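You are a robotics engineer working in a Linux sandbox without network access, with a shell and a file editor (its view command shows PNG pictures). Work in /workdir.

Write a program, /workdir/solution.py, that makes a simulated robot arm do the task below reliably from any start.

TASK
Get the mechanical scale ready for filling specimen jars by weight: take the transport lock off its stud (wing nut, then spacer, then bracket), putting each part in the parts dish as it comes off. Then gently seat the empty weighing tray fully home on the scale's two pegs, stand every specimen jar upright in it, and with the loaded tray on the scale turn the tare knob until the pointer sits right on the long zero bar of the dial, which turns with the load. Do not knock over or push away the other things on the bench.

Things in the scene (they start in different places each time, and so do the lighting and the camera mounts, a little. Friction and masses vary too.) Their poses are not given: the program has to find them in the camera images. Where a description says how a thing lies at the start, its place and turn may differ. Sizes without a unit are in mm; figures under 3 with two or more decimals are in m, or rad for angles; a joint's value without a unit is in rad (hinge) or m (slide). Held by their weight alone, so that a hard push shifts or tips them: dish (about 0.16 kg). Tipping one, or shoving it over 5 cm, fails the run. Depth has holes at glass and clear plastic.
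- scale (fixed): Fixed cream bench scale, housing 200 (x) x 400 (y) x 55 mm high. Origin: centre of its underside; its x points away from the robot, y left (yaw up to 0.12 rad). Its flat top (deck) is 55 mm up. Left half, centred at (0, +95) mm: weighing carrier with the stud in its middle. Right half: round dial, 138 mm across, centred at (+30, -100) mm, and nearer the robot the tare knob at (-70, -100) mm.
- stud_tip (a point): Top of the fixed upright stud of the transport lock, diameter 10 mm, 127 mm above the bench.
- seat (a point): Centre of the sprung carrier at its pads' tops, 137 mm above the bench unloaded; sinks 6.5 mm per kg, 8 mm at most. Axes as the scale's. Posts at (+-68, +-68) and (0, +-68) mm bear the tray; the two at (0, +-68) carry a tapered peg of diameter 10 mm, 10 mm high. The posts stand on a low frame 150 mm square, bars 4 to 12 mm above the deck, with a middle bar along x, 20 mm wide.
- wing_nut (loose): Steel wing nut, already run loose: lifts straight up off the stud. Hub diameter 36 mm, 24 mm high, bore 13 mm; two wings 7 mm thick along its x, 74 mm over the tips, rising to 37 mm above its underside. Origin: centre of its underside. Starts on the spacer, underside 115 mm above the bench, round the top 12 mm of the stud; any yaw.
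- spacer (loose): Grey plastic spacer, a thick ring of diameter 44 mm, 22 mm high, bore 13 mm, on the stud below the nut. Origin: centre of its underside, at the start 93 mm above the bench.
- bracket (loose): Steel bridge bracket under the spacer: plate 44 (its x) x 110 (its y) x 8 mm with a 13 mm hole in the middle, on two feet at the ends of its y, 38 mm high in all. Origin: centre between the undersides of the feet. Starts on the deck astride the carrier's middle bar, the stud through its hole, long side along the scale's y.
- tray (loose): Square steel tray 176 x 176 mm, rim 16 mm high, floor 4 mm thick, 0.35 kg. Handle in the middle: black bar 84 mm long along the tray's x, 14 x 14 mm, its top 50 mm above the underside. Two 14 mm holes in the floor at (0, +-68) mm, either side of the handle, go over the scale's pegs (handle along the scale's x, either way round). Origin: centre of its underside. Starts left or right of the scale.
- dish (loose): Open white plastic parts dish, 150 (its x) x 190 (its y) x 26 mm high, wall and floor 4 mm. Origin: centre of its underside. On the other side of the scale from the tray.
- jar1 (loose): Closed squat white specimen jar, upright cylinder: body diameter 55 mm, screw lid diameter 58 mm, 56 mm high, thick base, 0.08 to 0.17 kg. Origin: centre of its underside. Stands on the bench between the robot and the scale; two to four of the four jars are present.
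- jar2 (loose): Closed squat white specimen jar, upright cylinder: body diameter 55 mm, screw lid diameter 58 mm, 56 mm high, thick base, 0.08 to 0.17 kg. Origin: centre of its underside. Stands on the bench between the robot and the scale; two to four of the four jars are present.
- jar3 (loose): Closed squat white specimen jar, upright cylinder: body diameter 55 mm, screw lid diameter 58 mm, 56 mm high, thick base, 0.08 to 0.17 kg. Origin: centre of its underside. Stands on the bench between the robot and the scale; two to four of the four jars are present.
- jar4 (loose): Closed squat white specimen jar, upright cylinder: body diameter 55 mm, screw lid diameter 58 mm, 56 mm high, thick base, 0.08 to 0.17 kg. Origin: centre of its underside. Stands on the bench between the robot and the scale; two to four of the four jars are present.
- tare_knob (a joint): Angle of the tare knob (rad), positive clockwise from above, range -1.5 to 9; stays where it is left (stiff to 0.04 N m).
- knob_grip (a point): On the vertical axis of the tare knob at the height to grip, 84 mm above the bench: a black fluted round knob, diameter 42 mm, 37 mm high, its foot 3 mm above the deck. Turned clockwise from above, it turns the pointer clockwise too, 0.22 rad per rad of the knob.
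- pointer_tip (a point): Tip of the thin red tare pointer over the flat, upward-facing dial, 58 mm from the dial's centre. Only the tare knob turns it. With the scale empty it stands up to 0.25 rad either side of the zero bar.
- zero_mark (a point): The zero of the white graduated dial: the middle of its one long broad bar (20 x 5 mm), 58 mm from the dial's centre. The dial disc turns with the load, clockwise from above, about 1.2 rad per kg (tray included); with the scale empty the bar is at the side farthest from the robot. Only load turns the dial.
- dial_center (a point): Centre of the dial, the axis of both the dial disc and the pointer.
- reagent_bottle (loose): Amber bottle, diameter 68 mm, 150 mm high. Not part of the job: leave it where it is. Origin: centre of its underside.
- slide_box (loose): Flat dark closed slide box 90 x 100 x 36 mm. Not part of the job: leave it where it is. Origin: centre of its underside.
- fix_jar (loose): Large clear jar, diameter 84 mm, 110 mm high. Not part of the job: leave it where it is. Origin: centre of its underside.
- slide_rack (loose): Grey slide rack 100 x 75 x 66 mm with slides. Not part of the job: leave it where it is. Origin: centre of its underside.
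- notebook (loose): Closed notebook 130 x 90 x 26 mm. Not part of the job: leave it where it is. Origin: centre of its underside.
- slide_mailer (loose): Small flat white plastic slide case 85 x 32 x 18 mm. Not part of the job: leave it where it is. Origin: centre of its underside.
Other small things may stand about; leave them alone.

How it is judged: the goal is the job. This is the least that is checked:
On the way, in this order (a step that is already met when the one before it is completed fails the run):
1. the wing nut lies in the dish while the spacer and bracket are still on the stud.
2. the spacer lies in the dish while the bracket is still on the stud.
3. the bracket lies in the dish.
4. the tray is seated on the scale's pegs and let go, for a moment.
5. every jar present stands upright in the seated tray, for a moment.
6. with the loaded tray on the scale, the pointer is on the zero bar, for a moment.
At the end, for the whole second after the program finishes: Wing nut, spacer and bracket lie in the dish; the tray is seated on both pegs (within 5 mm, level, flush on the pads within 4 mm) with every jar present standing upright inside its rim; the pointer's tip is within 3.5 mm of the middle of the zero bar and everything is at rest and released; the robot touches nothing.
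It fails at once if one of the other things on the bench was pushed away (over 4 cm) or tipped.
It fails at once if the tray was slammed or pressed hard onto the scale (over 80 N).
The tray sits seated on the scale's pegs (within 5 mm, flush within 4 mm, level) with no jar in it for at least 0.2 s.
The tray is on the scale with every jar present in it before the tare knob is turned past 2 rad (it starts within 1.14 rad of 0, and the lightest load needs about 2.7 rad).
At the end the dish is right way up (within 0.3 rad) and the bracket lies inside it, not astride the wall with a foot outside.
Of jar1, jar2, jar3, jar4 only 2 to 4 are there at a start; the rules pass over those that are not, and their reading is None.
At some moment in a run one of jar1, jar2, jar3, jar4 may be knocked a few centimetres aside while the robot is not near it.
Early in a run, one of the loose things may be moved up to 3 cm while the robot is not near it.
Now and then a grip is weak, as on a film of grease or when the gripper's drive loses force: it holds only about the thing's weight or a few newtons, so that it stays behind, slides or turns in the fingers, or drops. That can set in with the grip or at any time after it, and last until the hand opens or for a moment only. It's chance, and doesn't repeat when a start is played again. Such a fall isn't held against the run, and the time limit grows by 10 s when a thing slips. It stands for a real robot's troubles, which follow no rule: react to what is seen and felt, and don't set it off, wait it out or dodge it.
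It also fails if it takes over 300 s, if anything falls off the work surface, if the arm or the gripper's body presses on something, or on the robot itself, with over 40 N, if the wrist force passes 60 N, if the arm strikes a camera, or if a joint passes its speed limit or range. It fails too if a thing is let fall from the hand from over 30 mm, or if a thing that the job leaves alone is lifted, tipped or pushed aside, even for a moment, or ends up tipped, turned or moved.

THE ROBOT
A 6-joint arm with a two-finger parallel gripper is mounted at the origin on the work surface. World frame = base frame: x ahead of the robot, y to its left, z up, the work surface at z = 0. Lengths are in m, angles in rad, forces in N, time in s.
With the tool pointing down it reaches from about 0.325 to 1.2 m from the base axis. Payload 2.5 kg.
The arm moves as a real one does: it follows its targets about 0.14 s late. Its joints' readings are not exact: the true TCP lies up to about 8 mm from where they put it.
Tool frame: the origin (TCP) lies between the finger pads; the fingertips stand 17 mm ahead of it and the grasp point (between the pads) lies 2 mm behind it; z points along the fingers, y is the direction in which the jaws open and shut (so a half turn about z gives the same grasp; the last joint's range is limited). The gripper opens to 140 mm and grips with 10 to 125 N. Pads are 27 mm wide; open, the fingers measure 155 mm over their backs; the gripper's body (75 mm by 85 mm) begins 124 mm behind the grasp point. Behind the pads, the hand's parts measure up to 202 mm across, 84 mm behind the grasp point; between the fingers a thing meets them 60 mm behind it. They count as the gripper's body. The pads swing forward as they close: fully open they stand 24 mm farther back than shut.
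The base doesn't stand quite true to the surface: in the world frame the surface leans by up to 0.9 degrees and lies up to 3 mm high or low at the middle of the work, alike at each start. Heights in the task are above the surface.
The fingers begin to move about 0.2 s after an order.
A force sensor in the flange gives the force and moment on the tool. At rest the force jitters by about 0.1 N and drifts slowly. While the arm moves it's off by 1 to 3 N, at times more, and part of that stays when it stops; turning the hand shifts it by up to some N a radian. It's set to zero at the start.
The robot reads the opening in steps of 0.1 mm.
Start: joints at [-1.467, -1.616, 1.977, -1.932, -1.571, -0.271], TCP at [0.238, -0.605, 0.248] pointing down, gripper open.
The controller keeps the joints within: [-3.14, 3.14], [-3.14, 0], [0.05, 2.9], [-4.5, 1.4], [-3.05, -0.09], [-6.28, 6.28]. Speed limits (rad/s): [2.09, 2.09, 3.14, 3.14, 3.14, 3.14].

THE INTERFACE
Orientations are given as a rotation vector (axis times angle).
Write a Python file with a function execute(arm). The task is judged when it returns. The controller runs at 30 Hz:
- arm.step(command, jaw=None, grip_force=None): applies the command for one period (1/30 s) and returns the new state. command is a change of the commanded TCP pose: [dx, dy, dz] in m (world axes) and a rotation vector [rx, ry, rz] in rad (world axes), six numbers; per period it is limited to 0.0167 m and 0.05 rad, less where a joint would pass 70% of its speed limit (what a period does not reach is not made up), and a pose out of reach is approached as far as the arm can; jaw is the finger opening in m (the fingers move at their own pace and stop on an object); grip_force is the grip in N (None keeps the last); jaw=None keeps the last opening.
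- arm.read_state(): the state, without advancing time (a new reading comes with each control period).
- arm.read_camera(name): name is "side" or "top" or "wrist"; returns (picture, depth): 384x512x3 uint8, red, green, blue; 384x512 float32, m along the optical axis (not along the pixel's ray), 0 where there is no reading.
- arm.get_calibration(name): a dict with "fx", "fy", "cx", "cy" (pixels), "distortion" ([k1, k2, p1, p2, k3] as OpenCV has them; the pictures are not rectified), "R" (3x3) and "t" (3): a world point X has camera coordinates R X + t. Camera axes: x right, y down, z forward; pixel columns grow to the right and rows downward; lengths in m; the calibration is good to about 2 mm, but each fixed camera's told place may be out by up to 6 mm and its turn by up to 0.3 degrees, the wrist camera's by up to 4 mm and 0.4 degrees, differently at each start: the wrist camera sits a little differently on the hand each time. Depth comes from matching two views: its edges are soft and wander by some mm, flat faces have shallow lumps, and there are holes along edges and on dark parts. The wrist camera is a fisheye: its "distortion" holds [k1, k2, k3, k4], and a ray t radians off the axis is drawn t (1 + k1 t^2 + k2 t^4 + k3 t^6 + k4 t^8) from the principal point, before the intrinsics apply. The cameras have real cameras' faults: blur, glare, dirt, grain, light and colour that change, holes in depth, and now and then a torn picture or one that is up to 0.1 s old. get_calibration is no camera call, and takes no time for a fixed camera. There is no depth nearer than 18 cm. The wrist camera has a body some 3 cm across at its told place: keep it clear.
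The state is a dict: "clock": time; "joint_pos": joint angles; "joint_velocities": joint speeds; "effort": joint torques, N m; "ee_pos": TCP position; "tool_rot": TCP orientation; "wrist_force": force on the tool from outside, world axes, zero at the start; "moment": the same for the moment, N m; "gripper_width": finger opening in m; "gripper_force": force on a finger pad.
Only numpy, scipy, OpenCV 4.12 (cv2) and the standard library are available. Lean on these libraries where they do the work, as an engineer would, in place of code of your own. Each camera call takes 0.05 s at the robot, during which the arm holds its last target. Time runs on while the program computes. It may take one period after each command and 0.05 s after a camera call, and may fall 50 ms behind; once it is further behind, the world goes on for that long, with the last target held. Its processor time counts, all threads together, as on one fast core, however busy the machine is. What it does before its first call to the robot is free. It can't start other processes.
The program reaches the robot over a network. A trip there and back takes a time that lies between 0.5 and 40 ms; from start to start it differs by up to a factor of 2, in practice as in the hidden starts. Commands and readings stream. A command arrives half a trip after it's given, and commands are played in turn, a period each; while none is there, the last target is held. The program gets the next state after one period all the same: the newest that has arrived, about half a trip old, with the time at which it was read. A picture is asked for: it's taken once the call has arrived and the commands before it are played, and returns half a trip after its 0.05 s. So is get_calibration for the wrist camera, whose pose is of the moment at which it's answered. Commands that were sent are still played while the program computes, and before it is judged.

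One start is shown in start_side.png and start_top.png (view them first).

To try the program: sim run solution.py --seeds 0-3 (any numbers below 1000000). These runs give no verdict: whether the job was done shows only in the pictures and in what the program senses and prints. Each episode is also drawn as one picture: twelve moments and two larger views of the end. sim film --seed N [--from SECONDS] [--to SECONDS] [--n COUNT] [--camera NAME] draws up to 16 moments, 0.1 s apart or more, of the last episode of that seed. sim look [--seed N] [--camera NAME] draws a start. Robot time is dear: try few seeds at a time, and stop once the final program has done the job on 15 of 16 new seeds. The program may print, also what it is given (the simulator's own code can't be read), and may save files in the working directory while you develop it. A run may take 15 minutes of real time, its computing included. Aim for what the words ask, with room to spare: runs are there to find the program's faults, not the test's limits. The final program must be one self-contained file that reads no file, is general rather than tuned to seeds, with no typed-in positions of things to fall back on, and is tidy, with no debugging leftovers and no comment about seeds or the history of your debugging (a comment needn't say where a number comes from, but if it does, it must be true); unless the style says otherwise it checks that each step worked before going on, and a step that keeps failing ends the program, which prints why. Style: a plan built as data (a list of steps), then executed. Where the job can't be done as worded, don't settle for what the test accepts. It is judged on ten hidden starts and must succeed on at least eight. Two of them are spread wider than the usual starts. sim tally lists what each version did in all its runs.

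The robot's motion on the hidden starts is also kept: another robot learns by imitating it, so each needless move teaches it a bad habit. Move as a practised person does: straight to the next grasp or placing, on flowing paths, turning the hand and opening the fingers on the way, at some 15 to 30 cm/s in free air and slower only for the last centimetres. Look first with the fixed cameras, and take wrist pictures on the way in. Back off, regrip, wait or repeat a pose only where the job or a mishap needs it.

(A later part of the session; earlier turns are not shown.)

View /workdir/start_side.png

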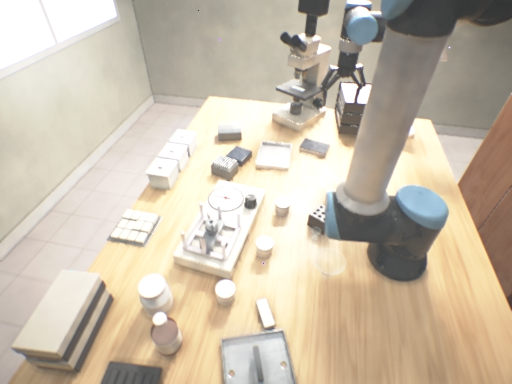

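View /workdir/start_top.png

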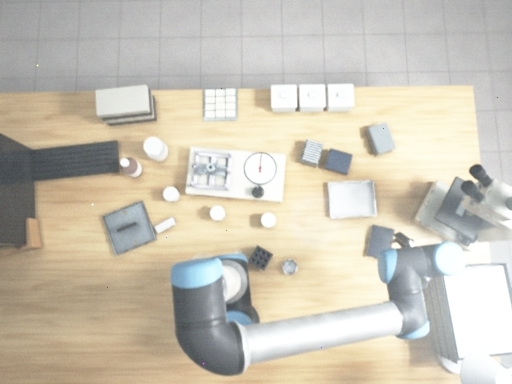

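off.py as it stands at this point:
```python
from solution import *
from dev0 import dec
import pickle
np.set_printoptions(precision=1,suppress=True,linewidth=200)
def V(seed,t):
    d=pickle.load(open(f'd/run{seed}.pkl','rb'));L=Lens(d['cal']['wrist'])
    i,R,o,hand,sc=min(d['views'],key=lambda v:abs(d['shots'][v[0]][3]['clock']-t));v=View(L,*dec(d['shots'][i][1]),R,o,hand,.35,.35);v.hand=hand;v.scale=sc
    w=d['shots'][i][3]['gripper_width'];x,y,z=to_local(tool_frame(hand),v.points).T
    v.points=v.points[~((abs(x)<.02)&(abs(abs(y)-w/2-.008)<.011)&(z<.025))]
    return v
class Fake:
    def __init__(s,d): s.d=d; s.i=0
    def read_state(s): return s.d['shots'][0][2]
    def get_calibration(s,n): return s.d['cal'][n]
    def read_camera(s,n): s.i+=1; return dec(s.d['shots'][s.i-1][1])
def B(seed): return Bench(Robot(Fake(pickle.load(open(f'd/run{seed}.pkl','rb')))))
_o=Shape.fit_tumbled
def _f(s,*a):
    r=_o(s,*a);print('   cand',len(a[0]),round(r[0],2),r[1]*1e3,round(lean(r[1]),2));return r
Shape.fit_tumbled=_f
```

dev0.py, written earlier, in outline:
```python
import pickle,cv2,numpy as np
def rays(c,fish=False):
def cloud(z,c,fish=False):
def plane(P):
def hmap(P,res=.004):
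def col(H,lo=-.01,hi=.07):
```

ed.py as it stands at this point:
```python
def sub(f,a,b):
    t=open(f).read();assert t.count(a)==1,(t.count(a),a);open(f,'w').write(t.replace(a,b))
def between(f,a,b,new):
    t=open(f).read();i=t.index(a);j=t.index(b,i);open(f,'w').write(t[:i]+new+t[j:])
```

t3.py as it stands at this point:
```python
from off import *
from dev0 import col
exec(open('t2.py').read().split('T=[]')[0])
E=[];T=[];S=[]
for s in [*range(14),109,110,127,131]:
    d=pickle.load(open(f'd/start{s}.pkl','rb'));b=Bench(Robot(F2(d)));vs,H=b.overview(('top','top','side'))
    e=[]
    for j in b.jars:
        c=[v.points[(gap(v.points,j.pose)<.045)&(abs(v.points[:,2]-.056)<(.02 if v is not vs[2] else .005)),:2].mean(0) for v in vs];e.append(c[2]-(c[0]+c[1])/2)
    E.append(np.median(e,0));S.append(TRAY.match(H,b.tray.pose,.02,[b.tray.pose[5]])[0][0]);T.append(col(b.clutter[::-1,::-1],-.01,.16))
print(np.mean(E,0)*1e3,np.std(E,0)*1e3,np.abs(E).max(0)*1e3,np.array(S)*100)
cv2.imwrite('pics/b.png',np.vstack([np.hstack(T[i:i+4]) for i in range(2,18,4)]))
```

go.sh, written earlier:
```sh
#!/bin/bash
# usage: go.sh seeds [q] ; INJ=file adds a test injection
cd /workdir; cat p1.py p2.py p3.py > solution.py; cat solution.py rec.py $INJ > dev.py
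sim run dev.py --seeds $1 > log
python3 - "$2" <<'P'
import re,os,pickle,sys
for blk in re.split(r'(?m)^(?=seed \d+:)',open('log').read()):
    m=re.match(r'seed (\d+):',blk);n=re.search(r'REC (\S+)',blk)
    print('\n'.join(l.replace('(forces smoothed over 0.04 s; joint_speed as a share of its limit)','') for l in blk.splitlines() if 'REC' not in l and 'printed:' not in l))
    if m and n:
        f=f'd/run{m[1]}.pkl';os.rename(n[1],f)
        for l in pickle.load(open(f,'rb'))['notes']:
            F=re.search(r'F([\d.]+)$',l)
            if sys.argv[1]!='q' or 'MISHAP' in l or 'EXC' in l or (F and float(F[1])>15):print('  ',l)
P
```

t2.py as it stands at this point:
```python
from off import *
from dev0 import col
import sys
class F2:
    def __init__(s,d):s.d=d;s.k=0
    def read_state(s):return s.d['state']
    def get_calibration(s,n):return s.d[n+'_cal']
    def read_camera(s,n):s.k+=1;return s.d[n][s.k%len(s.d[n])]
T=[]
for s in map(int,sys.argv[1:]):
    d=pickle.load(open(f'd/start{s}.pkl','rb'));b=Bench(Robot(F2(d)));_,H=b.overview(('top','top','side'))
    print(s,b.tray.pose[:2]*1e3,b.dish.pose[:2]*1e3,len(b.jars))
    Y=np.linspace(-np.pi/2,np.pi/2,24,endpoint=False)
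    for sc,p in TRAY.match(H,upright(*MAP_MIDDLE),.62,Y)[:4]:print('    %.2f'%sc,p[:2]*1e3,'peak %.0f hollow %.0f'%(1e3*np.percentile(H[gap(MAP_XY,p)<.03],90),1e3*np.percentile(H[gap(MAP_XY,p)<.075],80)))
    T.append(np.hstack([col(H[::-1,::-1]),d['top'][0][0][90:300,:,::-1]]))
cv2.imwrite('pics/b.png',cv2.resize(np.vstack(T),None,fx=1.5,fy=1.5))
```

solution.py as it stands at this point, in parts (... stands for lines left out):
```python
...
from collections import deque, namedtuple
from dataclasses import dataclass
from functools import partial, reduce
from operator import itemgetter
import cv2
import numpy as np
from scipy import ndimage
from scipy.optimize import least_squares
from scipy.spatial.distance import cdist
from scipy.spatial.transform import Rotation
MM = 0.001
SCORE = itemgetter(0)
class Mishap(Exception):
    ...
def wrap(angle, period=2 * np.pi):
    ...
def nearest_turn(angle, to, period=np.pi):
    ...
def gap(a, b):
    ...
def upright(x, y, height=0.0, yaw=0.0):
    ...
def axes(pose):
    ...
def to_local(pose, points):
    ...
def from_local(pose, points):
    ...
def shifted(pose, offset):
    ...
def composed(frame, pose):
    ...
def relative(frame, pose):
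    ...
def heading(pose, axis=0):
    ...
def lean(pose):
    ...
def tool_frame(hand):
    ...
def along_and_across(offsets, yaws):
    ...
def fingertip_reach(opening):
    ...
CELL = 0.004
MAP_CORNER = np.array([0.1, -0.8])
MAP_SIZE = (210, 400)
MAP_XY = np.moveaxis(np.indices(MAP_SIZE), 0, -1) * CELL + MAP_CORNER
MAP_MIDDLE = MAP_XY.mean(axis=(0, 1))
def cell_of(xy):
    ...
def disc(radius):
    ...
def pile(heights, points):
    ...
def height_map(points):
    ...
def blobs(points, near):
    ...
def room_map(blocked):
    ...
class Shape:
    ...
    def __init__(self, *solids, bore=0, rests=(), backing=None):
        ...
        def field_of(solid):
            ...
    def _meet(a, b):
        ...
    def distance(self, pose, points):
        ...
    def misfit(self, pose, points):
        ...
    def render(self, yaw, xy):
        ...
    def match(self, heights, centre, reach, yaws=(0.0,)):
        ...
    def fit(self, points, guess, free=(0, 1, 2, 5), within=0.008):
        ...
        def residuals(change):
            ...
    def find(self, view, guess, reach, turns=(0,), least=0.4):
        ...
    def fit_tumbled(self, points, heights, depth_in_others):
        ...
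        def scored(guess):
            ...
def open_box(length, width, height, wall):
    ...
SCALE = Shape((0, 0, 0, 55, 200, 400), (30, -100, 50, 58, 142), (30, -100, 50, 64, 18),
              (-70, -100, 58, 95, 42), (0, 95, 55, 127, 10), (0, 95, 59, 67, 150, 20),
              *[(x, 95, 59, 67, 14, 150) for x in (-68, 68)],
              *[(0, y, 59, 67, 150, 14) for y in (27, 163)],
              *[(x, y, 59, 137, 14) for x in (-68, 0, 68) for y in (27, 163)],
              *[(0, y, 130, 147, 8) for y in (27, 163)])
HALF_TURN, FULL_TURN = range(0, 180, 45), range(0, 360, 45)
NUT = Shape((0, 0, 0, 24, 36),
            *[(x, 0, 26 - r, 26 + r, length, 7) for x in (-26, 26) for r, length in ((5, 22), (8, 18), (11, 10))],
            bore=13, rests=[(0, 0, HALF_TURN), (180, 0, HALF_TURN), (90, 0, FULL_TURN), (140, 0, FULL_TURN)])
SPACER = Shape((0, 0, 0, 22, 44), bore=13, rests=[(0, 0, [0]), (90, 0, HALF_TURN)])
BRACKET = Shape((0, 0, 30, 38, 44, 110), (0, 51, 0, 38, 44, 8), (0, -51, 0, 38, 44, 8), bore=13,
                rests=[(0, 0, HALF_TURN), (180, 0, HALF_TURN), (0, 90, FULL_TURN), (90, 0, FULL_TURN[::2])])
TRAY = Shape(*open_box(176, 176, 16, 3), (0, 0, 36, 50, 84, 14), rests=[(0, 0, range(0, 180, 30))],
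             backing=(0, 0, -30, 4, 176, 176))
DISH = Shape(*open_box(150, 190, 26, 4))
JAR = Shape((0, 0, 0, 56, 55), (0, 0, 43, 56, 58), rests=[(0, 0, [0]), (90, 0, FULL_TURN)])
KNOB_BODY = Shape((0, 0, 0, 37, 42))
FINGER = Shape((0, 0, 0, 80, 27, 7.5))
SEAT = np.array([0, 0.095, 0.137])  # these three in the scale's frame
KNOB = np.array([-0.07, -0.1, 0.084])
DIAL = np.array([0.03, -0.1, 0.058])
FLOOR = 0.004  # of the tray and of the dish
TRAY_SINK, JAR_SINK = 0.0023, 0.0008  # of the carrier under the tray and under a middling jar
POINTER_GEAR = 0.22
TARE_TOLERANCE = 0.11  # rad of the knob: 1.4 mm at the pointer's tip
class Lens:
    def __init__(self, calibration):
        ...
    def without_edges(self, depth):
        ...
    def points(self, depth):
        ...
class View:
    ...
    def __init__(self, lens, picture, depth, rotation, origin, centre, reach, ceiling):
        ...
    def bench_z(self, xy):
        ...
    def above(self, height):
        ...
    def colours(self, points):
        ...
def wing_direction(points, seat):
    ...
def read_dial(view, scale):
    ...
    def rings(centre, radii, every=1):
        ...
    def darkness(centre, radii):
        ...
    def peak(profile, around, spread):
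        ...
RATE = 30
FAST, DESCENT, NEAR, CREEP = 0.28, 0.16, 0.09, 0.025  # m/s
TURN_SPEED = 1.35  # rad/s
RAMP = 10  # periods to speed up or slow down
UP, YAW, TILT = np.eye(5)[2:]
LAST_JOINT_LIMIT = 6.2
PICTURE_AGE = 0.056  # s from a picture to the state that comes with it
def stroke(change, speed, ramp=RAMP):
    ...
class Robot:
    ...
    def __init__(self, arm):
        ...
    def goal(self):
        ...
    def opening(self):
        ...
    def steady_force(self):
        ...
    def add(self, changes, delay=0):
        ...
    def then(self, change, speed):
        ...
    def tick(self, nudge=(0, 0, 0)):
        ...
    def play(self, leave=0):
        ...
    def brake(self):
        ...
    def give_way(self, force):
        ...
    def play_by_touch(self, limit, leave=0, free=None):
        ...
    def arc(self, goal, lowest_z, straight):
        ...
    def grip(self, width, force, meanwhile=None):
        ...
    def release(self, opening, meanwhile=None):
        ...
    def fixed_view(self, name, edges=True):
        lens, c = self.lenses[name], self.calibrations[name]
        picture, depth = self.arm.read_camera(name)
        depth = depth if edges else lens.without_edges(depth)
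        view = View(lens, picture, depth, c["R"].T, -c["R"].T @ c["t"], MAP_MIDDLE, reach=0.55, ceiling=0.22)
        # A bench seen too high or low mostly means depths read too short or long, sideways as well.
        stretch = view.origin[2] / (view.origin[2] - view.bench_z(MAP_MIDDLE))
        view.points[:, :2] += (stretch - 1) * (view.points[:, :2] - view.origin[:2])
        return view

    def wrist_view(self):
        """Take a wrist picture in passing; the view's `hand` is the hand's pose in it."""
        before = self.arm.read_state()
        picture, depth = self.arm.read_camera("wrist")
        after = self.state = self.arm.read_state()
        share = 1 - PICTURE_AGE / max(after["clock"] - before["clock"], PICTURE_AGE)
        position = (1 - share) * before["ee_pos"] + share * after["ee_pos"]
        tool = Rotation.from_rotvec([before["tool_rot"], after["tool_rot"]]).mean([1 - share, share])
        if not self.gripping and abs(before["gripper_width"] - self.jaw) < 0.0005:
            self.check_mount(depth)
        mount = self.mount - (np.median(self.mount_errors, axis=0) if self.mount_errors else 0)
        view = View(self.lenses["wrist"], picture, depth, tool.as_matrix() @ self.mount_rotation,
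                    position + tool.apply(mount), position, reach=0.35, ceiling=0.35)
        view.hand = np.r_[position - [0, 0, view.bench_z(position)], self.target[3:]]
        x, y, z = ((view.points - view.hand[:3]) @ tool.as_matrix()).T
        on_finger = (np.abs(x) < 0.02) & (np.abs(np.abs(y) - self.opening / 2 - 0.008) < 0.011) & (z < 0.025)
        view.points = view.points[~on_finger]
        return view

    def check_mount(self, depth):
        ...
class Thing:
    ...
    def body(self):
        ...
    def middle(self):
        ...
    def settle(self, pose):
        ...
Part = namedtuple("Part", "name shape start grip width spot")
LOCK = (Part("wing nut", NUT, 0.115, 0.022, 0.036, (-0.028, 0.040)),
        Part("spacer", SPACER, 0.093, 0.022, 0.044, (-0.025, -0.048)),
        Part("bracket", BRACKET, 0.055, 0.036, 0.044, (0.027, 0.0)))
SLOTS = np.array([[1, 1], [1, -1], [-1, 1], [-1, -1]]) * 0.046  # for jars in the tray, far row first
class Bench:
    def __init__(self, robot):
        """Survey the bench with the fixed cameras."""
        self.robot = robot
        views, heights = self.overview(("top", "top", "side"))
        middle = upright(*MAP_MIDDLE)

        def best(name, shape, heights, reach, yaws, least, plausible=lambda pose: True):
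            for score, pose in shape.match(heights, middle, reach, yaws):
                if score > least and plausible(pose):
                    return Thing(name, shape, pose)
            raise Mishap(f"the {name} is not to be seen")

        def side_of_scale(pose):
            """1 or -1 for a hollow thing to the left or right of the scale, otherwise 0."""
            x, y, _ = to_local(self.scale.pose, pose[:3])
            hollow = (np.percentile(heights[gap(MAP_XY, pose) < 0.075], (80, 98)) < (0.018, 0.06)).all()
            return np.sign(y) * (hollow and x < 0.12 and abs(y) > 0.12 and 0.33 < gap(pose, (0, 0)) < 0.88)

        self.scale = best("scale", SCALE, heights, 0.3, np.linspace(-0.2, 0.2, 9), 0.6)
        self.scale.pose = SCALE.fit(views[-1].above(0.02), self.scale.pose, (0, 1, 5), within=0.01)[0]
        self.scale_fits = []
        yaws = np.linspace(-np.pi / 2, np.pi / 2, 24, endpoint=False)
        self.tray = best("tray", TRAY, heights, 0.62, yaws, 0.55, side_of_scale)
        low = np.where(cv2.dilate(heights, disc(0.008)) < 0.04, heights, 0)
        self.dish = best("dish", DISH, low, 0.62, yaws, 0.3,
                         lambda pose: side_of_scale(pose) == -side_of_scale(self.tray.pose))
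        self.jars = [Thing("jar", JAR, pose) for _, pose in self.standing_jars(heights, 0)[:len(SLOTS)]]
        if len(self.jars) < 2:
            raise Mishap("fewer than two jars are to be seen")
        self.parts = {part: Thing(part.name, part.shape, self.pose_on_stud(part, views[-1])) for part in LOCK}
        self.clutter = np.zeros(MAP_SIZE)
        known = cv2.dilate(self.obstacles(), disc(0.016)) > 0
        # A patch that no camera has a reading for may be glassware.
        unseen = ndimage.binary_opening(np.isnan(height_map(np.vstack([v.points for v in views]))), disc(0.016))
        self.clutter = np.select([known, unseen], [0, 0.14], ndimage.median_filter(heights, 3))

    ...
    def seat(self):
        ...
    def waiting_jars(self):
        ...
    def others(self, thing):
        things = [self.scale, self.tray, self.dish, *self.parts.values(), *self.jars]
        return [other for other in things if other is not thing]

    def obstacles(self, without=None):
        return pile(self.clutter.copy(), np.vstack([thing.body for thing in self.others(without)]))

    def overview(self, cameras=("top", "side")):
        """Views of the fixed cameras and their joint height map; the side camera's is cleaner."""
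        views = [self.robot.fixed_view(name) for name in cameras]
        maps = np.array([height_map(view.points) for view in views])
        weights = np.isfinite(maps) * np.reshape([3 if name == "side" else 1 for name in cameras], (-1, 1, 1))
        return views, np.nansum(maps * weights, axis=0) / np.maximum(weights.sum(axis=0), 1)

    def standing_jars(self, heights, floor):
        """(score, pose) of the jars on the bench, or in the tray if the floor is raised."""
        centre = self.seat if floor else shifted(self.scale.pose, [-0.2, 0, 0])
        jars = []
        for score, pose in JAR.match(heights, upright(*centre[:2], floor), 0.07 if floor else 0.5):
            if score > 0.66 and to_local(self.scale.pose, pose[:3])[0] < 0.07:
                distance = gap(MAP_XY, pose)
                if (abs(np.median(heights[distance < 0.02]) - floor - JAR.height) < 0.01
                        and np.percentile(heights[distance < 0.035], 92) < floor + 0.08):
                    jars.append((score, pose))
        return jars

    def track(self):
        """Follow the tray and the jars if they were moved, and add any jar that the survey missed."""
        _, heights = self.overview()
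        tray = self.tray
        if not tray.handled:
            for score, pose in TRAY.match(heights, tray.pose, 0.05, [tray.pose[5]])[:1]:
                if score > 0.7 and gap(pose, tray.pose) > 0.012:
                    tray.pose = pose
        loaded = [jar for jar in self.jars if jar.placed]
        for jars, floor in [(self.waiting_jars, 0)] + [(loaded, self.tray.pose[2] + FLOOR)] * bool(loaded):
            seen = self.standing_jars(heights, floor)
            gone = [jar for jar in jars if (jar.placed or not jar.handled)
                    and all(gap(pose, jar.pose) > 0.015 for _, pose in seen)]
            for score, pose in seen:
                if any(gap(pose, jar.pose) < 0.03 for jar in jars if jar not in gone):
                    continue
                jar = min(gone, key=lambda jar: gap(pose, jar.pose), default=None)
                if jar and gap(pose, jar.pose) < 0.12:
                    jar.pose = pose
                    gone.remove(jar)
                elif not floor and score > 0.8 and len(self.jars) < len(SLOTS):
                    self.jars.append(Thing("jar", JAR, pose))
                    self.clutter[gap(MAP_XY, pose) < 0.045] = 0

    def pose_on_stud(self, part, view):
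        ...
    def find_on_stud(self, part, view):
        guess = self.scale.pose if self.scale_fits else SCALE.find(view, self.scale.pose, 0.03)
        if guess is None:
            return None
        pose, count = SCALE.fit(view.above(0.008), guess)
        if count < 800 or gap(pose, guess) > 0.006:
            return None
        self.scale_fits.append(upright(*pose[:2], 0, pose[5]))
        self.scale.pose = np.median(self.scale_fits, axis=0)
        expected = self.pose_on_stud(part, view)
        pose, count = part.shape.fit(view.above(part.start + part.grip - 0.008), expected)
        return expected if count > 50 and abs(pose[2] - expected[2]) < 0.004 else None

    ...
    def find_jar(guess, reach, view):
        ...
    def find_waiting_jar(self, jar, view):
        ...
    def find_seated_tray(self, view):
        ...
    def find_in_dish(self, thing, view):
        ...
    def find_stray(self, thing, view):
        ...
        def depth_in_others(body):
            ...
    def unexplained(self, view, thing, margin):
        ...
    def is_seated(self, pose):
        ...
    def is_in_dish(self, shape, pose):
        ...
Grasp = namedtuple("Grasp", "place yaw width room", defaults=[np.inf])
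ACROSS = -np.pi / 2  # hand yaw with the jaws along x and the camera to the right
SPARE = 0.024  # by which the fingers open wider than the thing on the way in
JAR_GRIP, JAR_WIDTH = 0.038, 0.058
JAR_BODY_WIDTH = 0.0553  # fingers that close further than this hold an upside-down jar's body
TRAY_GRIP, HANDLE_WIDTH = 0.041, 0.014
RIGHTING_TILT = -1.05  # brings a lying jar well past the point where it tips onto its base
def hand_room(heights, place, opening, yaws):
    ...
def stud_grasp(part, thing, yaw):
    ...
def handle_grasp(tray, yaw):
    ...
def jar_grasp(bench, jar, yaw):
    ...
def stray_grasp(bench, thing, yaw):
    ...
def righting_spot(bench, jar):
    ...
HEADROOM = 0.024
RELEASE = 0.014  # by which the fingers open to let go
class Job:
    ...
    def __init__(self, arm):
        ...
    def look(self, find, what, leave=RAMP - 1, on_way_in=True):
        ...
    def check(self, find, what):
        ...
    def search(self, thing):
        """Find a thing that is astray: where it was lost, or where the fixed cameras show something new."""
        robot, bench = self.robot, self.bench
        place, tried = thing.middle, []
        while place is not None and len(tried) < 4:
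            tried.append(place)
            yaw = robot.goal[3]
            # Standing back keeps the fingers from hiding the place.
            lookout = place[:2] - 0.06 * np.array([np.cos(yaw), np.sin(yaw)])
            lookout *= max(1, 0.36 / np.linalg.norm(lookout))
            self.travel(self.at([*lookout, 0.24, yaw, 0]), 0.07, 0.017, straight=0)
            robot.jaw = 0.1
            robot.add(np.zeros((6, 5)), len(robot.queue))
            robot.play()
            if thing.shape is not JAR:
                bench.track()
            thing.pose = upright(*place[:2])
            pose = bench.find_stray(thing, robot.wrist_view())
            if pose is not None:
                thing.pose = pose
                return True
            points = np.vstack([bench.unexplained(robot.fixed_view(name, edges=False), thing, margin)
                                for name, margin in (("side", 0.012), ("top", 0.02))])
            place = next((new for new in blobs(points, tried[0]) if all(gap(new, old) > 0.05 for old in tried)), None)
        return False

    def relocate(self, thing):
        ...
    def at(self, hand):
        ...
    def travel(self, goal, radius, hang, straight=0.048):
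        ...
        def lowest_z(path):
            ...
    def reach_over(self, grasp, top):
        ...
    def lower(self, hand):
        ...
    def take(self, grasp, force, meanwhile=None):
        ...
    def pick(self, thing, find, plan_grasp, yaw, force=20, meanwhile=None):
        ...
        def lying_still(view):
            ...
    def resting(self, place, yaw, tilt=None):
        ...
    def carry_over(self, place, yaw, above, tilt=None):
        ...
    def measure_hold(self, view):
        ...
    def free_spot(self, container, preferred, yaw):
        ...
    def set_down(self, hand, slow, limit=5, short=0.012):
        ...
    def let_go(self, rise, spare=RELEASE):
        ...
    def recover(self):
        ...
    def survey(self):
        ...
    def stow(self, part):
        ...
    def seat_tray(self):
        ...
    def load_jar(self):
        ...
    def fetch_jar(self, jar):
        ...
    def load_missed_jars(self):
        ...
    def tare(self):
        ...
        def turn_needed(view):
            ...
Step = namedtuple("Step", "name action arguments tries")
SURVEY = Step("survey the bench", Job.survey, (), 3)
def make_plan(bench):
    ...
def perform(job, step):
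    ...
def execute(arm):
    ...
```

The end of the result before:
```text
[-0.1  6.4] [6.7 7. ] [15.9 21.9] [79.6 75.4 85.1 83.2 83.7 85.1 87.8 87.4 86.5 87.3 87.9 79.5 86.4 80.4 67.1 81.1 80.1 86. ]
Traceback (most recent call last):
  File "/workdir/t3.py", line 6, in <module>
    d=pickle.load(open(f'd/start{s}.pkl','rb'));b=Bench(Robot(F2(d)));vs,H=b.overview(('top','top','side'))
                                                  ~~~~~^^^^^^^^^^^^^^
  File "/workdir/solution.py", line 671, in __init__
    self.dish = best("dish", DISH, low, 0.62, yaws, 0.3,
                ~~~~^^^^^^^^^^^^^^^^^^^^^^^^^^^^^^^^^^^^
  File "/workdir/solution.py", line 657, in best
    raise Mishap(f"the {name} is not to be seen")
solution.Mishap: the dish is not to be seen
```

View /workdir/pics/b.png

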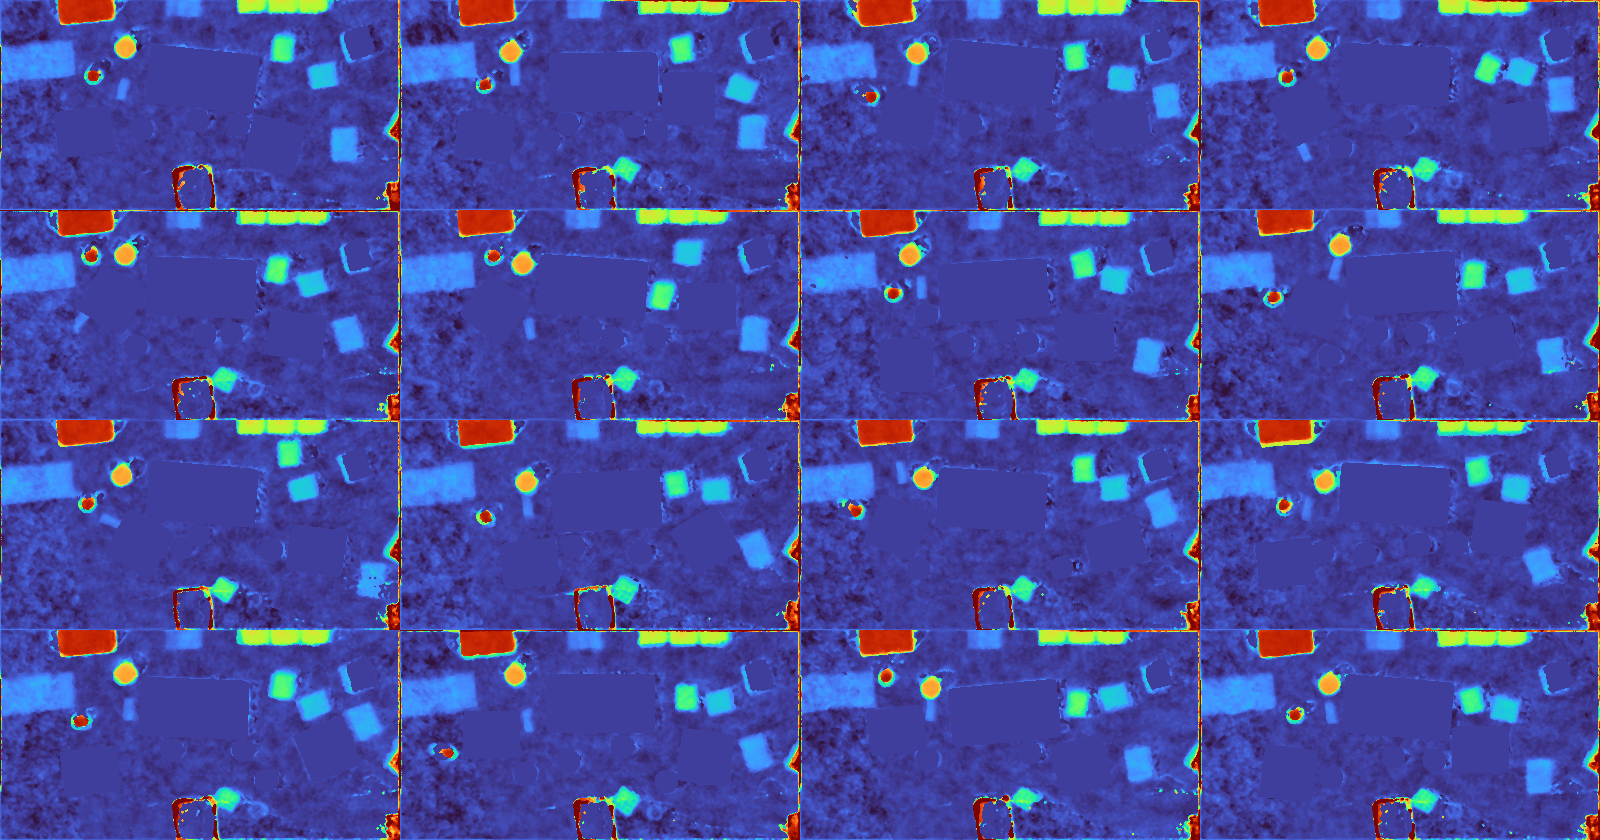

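```bash
cd /workdir; python3 - <<'E'
from off import *
from dev0 import col
exec(open('t2.py').read().split('T=[]')[0])
T=[]
for s in [*range(14),109,110,127,131]:
    d=pickle.load(open(f'd/start{s}.pkl','rb'));b=Bench.__new__(Bench)
    try:b.__init__(Robot(F2(d)))
    except Mishap as e:
        vs,H=b.overview(('top','top','side'));low=np.where(cv2.dilate(H,disc(.008))<.04,H,0);Y=np.linspace(-np.pi/2,np.pi/2,24,endpoint=False)
        print(s,e,b.tray.pose*1e3,[(round(float(a),2),p[:2]*1e3) for a,p in DISH.match(low,upright(*MAP_MIDDLE),.62,Y)[:3]],[(round(float(a),2),p[:2]*1e3) for a,p in TRAY.match(H,upright(*MAP_MIDDLE),.62,Y)[:4]]);T.append(np.hstack([col(np.nan_to_num(h,nan=-1)[::-1,::-1]) for h in(H,height_map(vs[0].points),height_map(vs[2].points))]))
cv2.imwrite('pics/b.png',cv2.resize(np.vstack(T),None,fx=1.4,fy=1.4))
E
```

View /workdir/pics/b.png

```text
13 the dish is not to be seen [ 504.  -408.     0.     0.     0.  1439.9] [(0.3, array([640., 164.])), (0.27, array([ 684., -100.])), (0.27, array([ 624., -120.]))] [(0.8, array([ 504., -408.])), (0.69, array([ 744., -320.])), (0.69, array([588., 452.])), (0.68, array([412., 308.]))]
```

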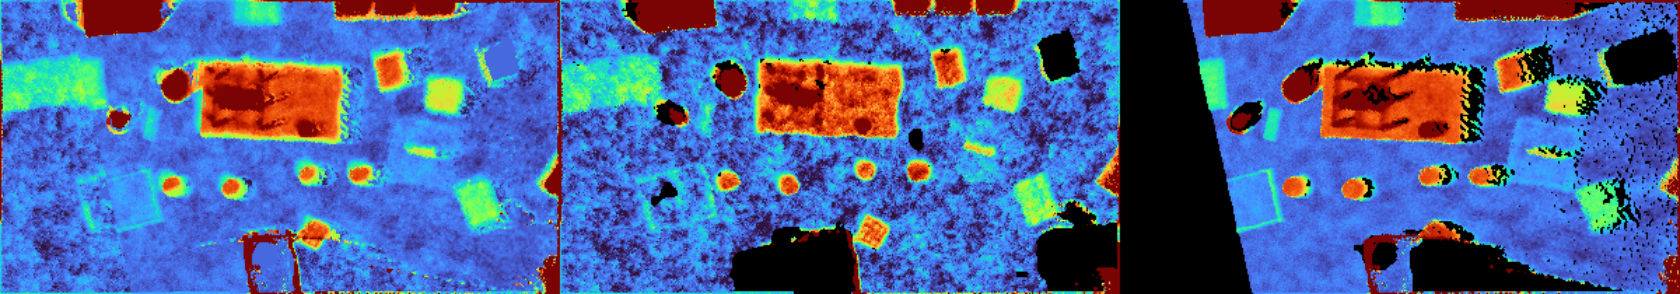

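```bash
cd /workdir; python3 - <<'E'
from ed import *
between('p2.py','        view = View(lens, picture, depth, c["R"].T',"    def wrist_view",'''        return View(lens, picture, depth, c["R"].T, -c["R"].T @ c["t"], MAP_MIDDLE, reach=0.55, ceiling=0.22)

''')
between('p3.py',"        self.robot = robot\n        views,","        def side_of_scale",'''        self.robot = robot
        views = [(name, robot.fixed_view(name)) for name in ("top", "top", "side")]

        def best(name, shape, heights, reach, yaws, least, plausible=lambda pose: True):
            for score, pose in shape.match(heights, upright(*MAP_MIDDLE), reach, yaws):
                if score > least and plausible(pose):
                    return Thing(name, shape, pose)
            raise Mishap(f"the {name} is not to be seen")

''')
between('p3.py','        self.scale = best("scale"',"        yaws = np.linspace(-np.pi / 2",'''        self.scale_seen_by, self.scale_fits = {}, []  # by each fixed camera, and in wrist pictures
        for name, view in dict(views).items():
            self.scale = best("scale", SCALE, height_map(view.points), 0.25, np.linspace(-0.2, 0.2, 9), 0.5)
            self.scale.pose = SCALE.fit(view.above(0.02), self.scale.pose, (0, 1, 5), within=0.01)[0]
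            self.scale_seen_by[name] = self.scale.pose
        heights = self.joint_heights(views)
''')
sub('p3.py',"self.pose_on_stud(part, views[-1])) for part in LOCK}","self.pose_on_stud(part, side)) for part in LOCK}")
sub('p3.py',"        self.parts = {","        side = dict(views)[\"side\"]\n        self.parts = {")
sub('p3.py',"unseen = ndimage.binary_opening(np.isnan(height_map(np.vstack([v.points for v in views]))), disc(0.016))","unseen = np.isnan(height_map(np.vstack([view.points for _, view in views])))\n        unseen = ndimage.binary_opening(unseen, disc(0.016))")
between('p3.py',"    def overview(","    def standing_jars",'''    def align(self, name, view):
        """Shift a fixed camera's view so that it agrees with the others on where the scale is."""
        view.points[:, :2] += self.scale.pose[:2] - self.scale_seen_by[name][:2]
        return view

    def joint_heights(self, views):
        """Height map from (name, view) pairs of the fixed cameras; the side camera's is cleaner."""
        maps = np.array([height_map(self.align(name, view).points) for name, view in views])
        weights = np.isfinite(maps) * np.reshape([3 if name == "side" else 1 for name, _ in views], (-1, 1, 1))
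        return np.nansum(maps * weights, axis=0) / np.maximum(weights.sum(axis=0), 1)

''')
sub('p3.py',"_, heights = self.overview()",'heights = self.joint_heights([(name, self.robot.fixed_view(name)) for name in ("top", "side")])')
sub('p3.py',"bench.unexplained(robot.fixed_view(name, edges=False), thing, margin)","bench.unexplained(bench.align(name, robot.fixed_view(name, edges=False)), thing, margin)")
sub('p3.py',"        self.scale_fits.append(","        if not self.scale_fits:\n            for thing in self.others(self.scale):\n                thing.pose[:2] += pose[:2] - self.scale.pose[:2]\n        self.scale_fits.append(")
E
cat p1.py p2.py p3.py > solution.py; cat > t3.py <<'E'
from off import *
from dev0 import col
import time
exec(open('t2.py').read().split('T=[]')[0])
E=[];T=[]
o=Bench.joint_heights;K=[]
def jh(s,v):K.append((v,o(s,v)));return K[-1][1]
Bench.joint_heights=jh
for s in [*range(14),109,110,127,131,15,16,17,18,19,20]:
    b=B(s) if 14<s<21 else Bench(Robot(F2(pickle.load(open(f'd/start{s}.pkl','rb')))));vs,H=K[-1];vs=[v for _,v in vs]
    e=[]
    for j in b.jars:
        c=[v.points[(gap(v.points,j.pose)<.045)&(abs(v.points[:,2]-.056)<(.02 if v is not vs[2] else .005)),:2].mean(0) for v in vs];e.append(c[2]-(c[0]+c[1])/2)
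    low=np.where(cv2.dilate(H,disc(.008))<.04,H,0)
    E.append(np.median(e,0));T.append(col(b.clutter[::-1,::-1],-.01,.16))
    print(s,E[-1]*1e3,'scale',[int(100*SCALE.match(height_map(v.points),b.scale.pose,.02,[b.scale.pose[5]])[0][0]) for v in vs[1:]],'tray,dish',[int(100*t.shape.match(h,t.pose,.02,[t.pose[5]])[0][0]) for t,h in((b.tray,H),(b.dish,low))],[int(100*a) for a,_ in b.standing_jars(H,0)])
print(np.mean(E,0)*1e3,np.std(E,0)*1e3,np.abs(E).max(0)*1e3)
cv2.imwrite('pics/b.png',np.vstack([np.hstack(T[i:i+4]) for i in range(6,18,4)]))
E
python3 t3.py
```

View /workdir/pics/b.png

```text
0 [1.9 4.1] scale [81, 86] tray,dish [85, 55] [87, 84, 82]
1 [-2.1  4.5] scale [81, 86] tray,dish [87, 62] [87, 86, 85]
2 [5.6 7.2] scale [80, 90] tray,dish [85, 56] [88, 87, 84]
3 [1.3 9.2] scale [82, 87] tray,dish [83, 56] [87, 86, 86, 85]
4 [-0.2  4.7] scale [82, 89] tray,dish [88, 61] [89, 88]
5 [-3.   7.8] scale [82, 90] tray,dish [85, 52] [89, 85]
6 [1.8 8.9] scale [82, 86] tray,dish [88, 62] [87, 87, 87]
7 [ 1.6 10.5] scale [81, 90] tray,dish [87, 52] [86, 85, 85]
8 [0.9 6.3] scale [83, 87] tray,dish [87, 58] [87, 87, 86, 85]
9 [-0.6  7.6] scale [80, 84] tray,dish [86, 57] [88, 88, 87, 86]
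10 [1.  4.7] scale [80, 87] tray,dish [88, 52] [89, 87, 87]
11 [4.5 5.7] scale [81, 87] tray,dish [80, 61] [83, 82]
12 [2.4 5.6] scale [79, 89] tray,dish [88, 60] [88, 86]
13 [1.4 8.9] scale [79, 86] tray,dish [82, 59] [89, 87, 86, 77]
109 [4.1 5.9] scale [77, 86] tray,dish [76, 60] [90, 87, 85]
110 [3.2 8. ] scale [81, 86] tray,dish [83, 73] [89, 87, 87, 86]
127 [-0.5  6.7] scale [79, 85] tray,dish [79, 71] [87, 86]
131 [-0.1 10.5] scale [80, 86] tray,dish [85, 53] [88, 86, 85]
15 [-1.8  6.5] scale [83, 88] tray,dish [86, 59] [87, 85, 84, 83]
16 [-0.9  5.5] scale [79, 87] tray,dish [85, 59] [89, 88, 85, 85]
17 [2. 4.] scale [82, 84] tray,dish [88, 63] [87, 86]
18 [ 0.4 11.8] scale [79, 89] tray,dish [82, 59] [87, 85, 85, 82]
19 [2.5 6.3] scale [83, 89] tray,dish [88, 59] [89, 86, 85]
20 [-1.5  4.7] scale [81, 86] tray,dish [86, 54] [89, 88, 88, 87]
[1.  6.9] [2.1 2.1] [ 5.6 11.8]
```

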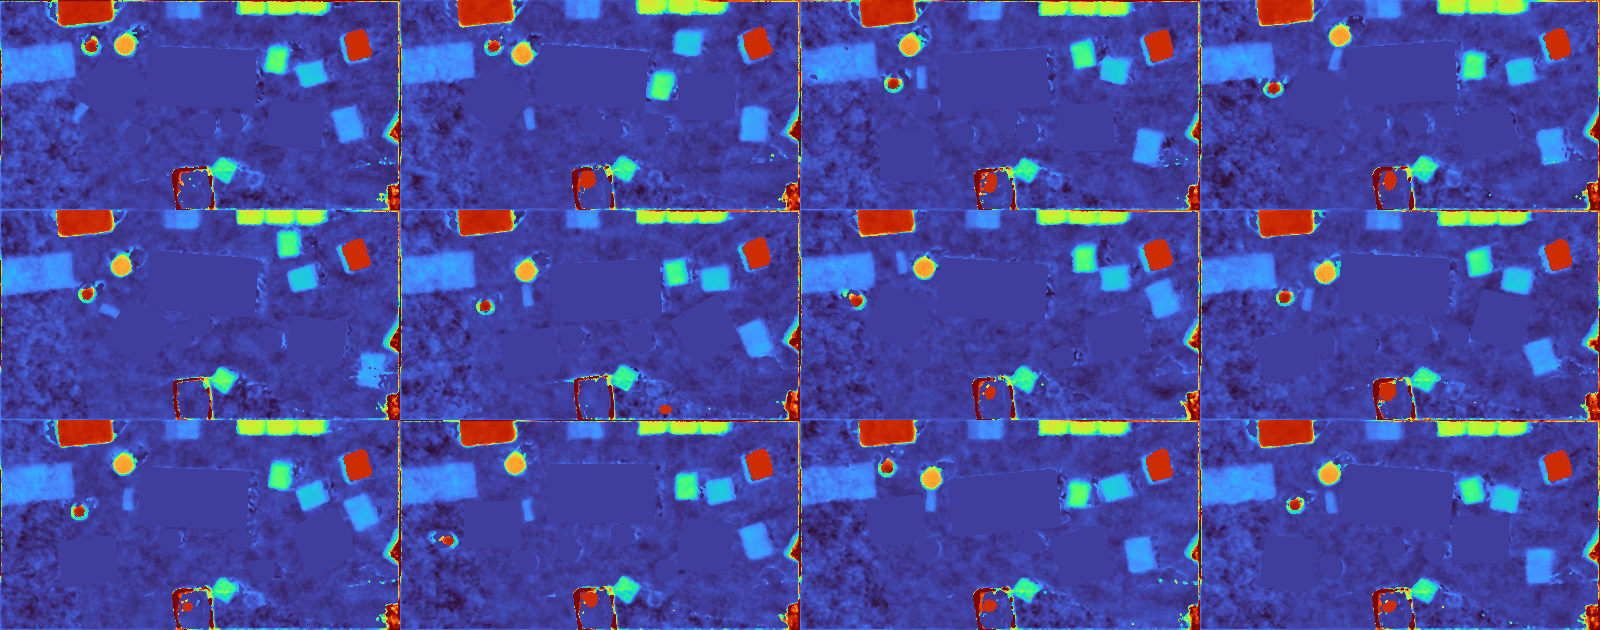

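```bash
cd /workdir; ./go.sh 109,114,127,136 q; python3 - <<'E'
import pickle,numpy as np,cv2
d=pickle.load(open('d/run114.pkl','rb'));t=np.array([l[2]['clock'] for l in d['log']]);p=np.array([l[2]['ee_pos'] for l in d['log']]);q=np.array([l[2]['joint_pos'] for l in d['log']]);w=np.array([l[2]['gripper_width'] for l in d['log']])
v=np.linalg.norm(np.gradient(p,axis=0),axis=1)/np.gradient(t)
im=np.full((900,1800,3),255,np.uint8)
for r in(0,1):
  for y,c in((v,(0,0,255)),(p[:,2],(255,0,0)),(w,(0,150,0)),((q[:,5]-q[:,0])/20,(0,0,0))):
    cv2.polylines(im,[np.c_[(t-33*r)*54,440+450*r-y*1000].astype(np.int32)],False,c,1,cv2.LINE_AA)
cv2.imwrite('pics/b.png',im)
for s in(109,114,127,136):
    d=pickle.load(open(f'd/run{s}.pkl','rb'));print(s,len(d['views']),sum(' look ' in l for l in d['notes']),[l.split('True')[1].split(']')[0].split()[-1] for l in d['notes'] if 'hold True' in l],[l.split()[4][:5] for l in d['notes'] if 'the dial' in l])
E
```

View /workdir/pics/b.png

```text

seed 109: ran (64.53 s, 0.76 s of it while the program computed)
  peaks : {'wrist_N': 13.38, 'joint_speed': 0.43}
    The scale is unlocked, loaded with 3 jars and tared.
seed 114: ran (63.53 s, 0.68 s of it while the program computed)
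  peaks : {'wrist_N': 9.31, 'joint_speed': 0.45}
    put the spacer in the dish, try 1: it slipped out of the fingers
    put the spacer in the dish, try 2: it slipped out of the fingers
    The scale is unlocked, loaded with 3 jars and tared.
    12.01 MISHAP it slipped out of the fingers
    14.34 MISHAP it slipped out of the fingers
seed 127: ran (52.88 s, 0.62 s of it while the program computed)
  peaks : {'wrist_N': 15.38, 'joint_speed': 0.49}
    The scale is unlocked, loaded with 2 jars and tared.
seed 136: ran (66.28 s, 0.73 s of it while the program computed)
  peaks : {'wrist_N': 10.89, 'joint_speed': 0.52}
    The scale is unlocked, loaded with 4 jars and tared.
4 run
109 25 24 ['23.4', '22.9', '35.8', '42.5', '39.5', '39.6', '38.3'] ['-74.8', '-30.2']
114 27 26 ['23.3', '23.3', '37.8', '41.4', '38.7', '40.', '39.9'] ['-95.2', '-122.']
127 22 21 ['26.2', '23.1', '36.8', '42.7', '39.2', '39.'] ['-24.3', '-29.2']
136 28 27 ['24.5', '24.5', '38.2', '42.8', '47.1', '40.4', '40.1', '40.2'] ['-15.0', '-67.6']
```

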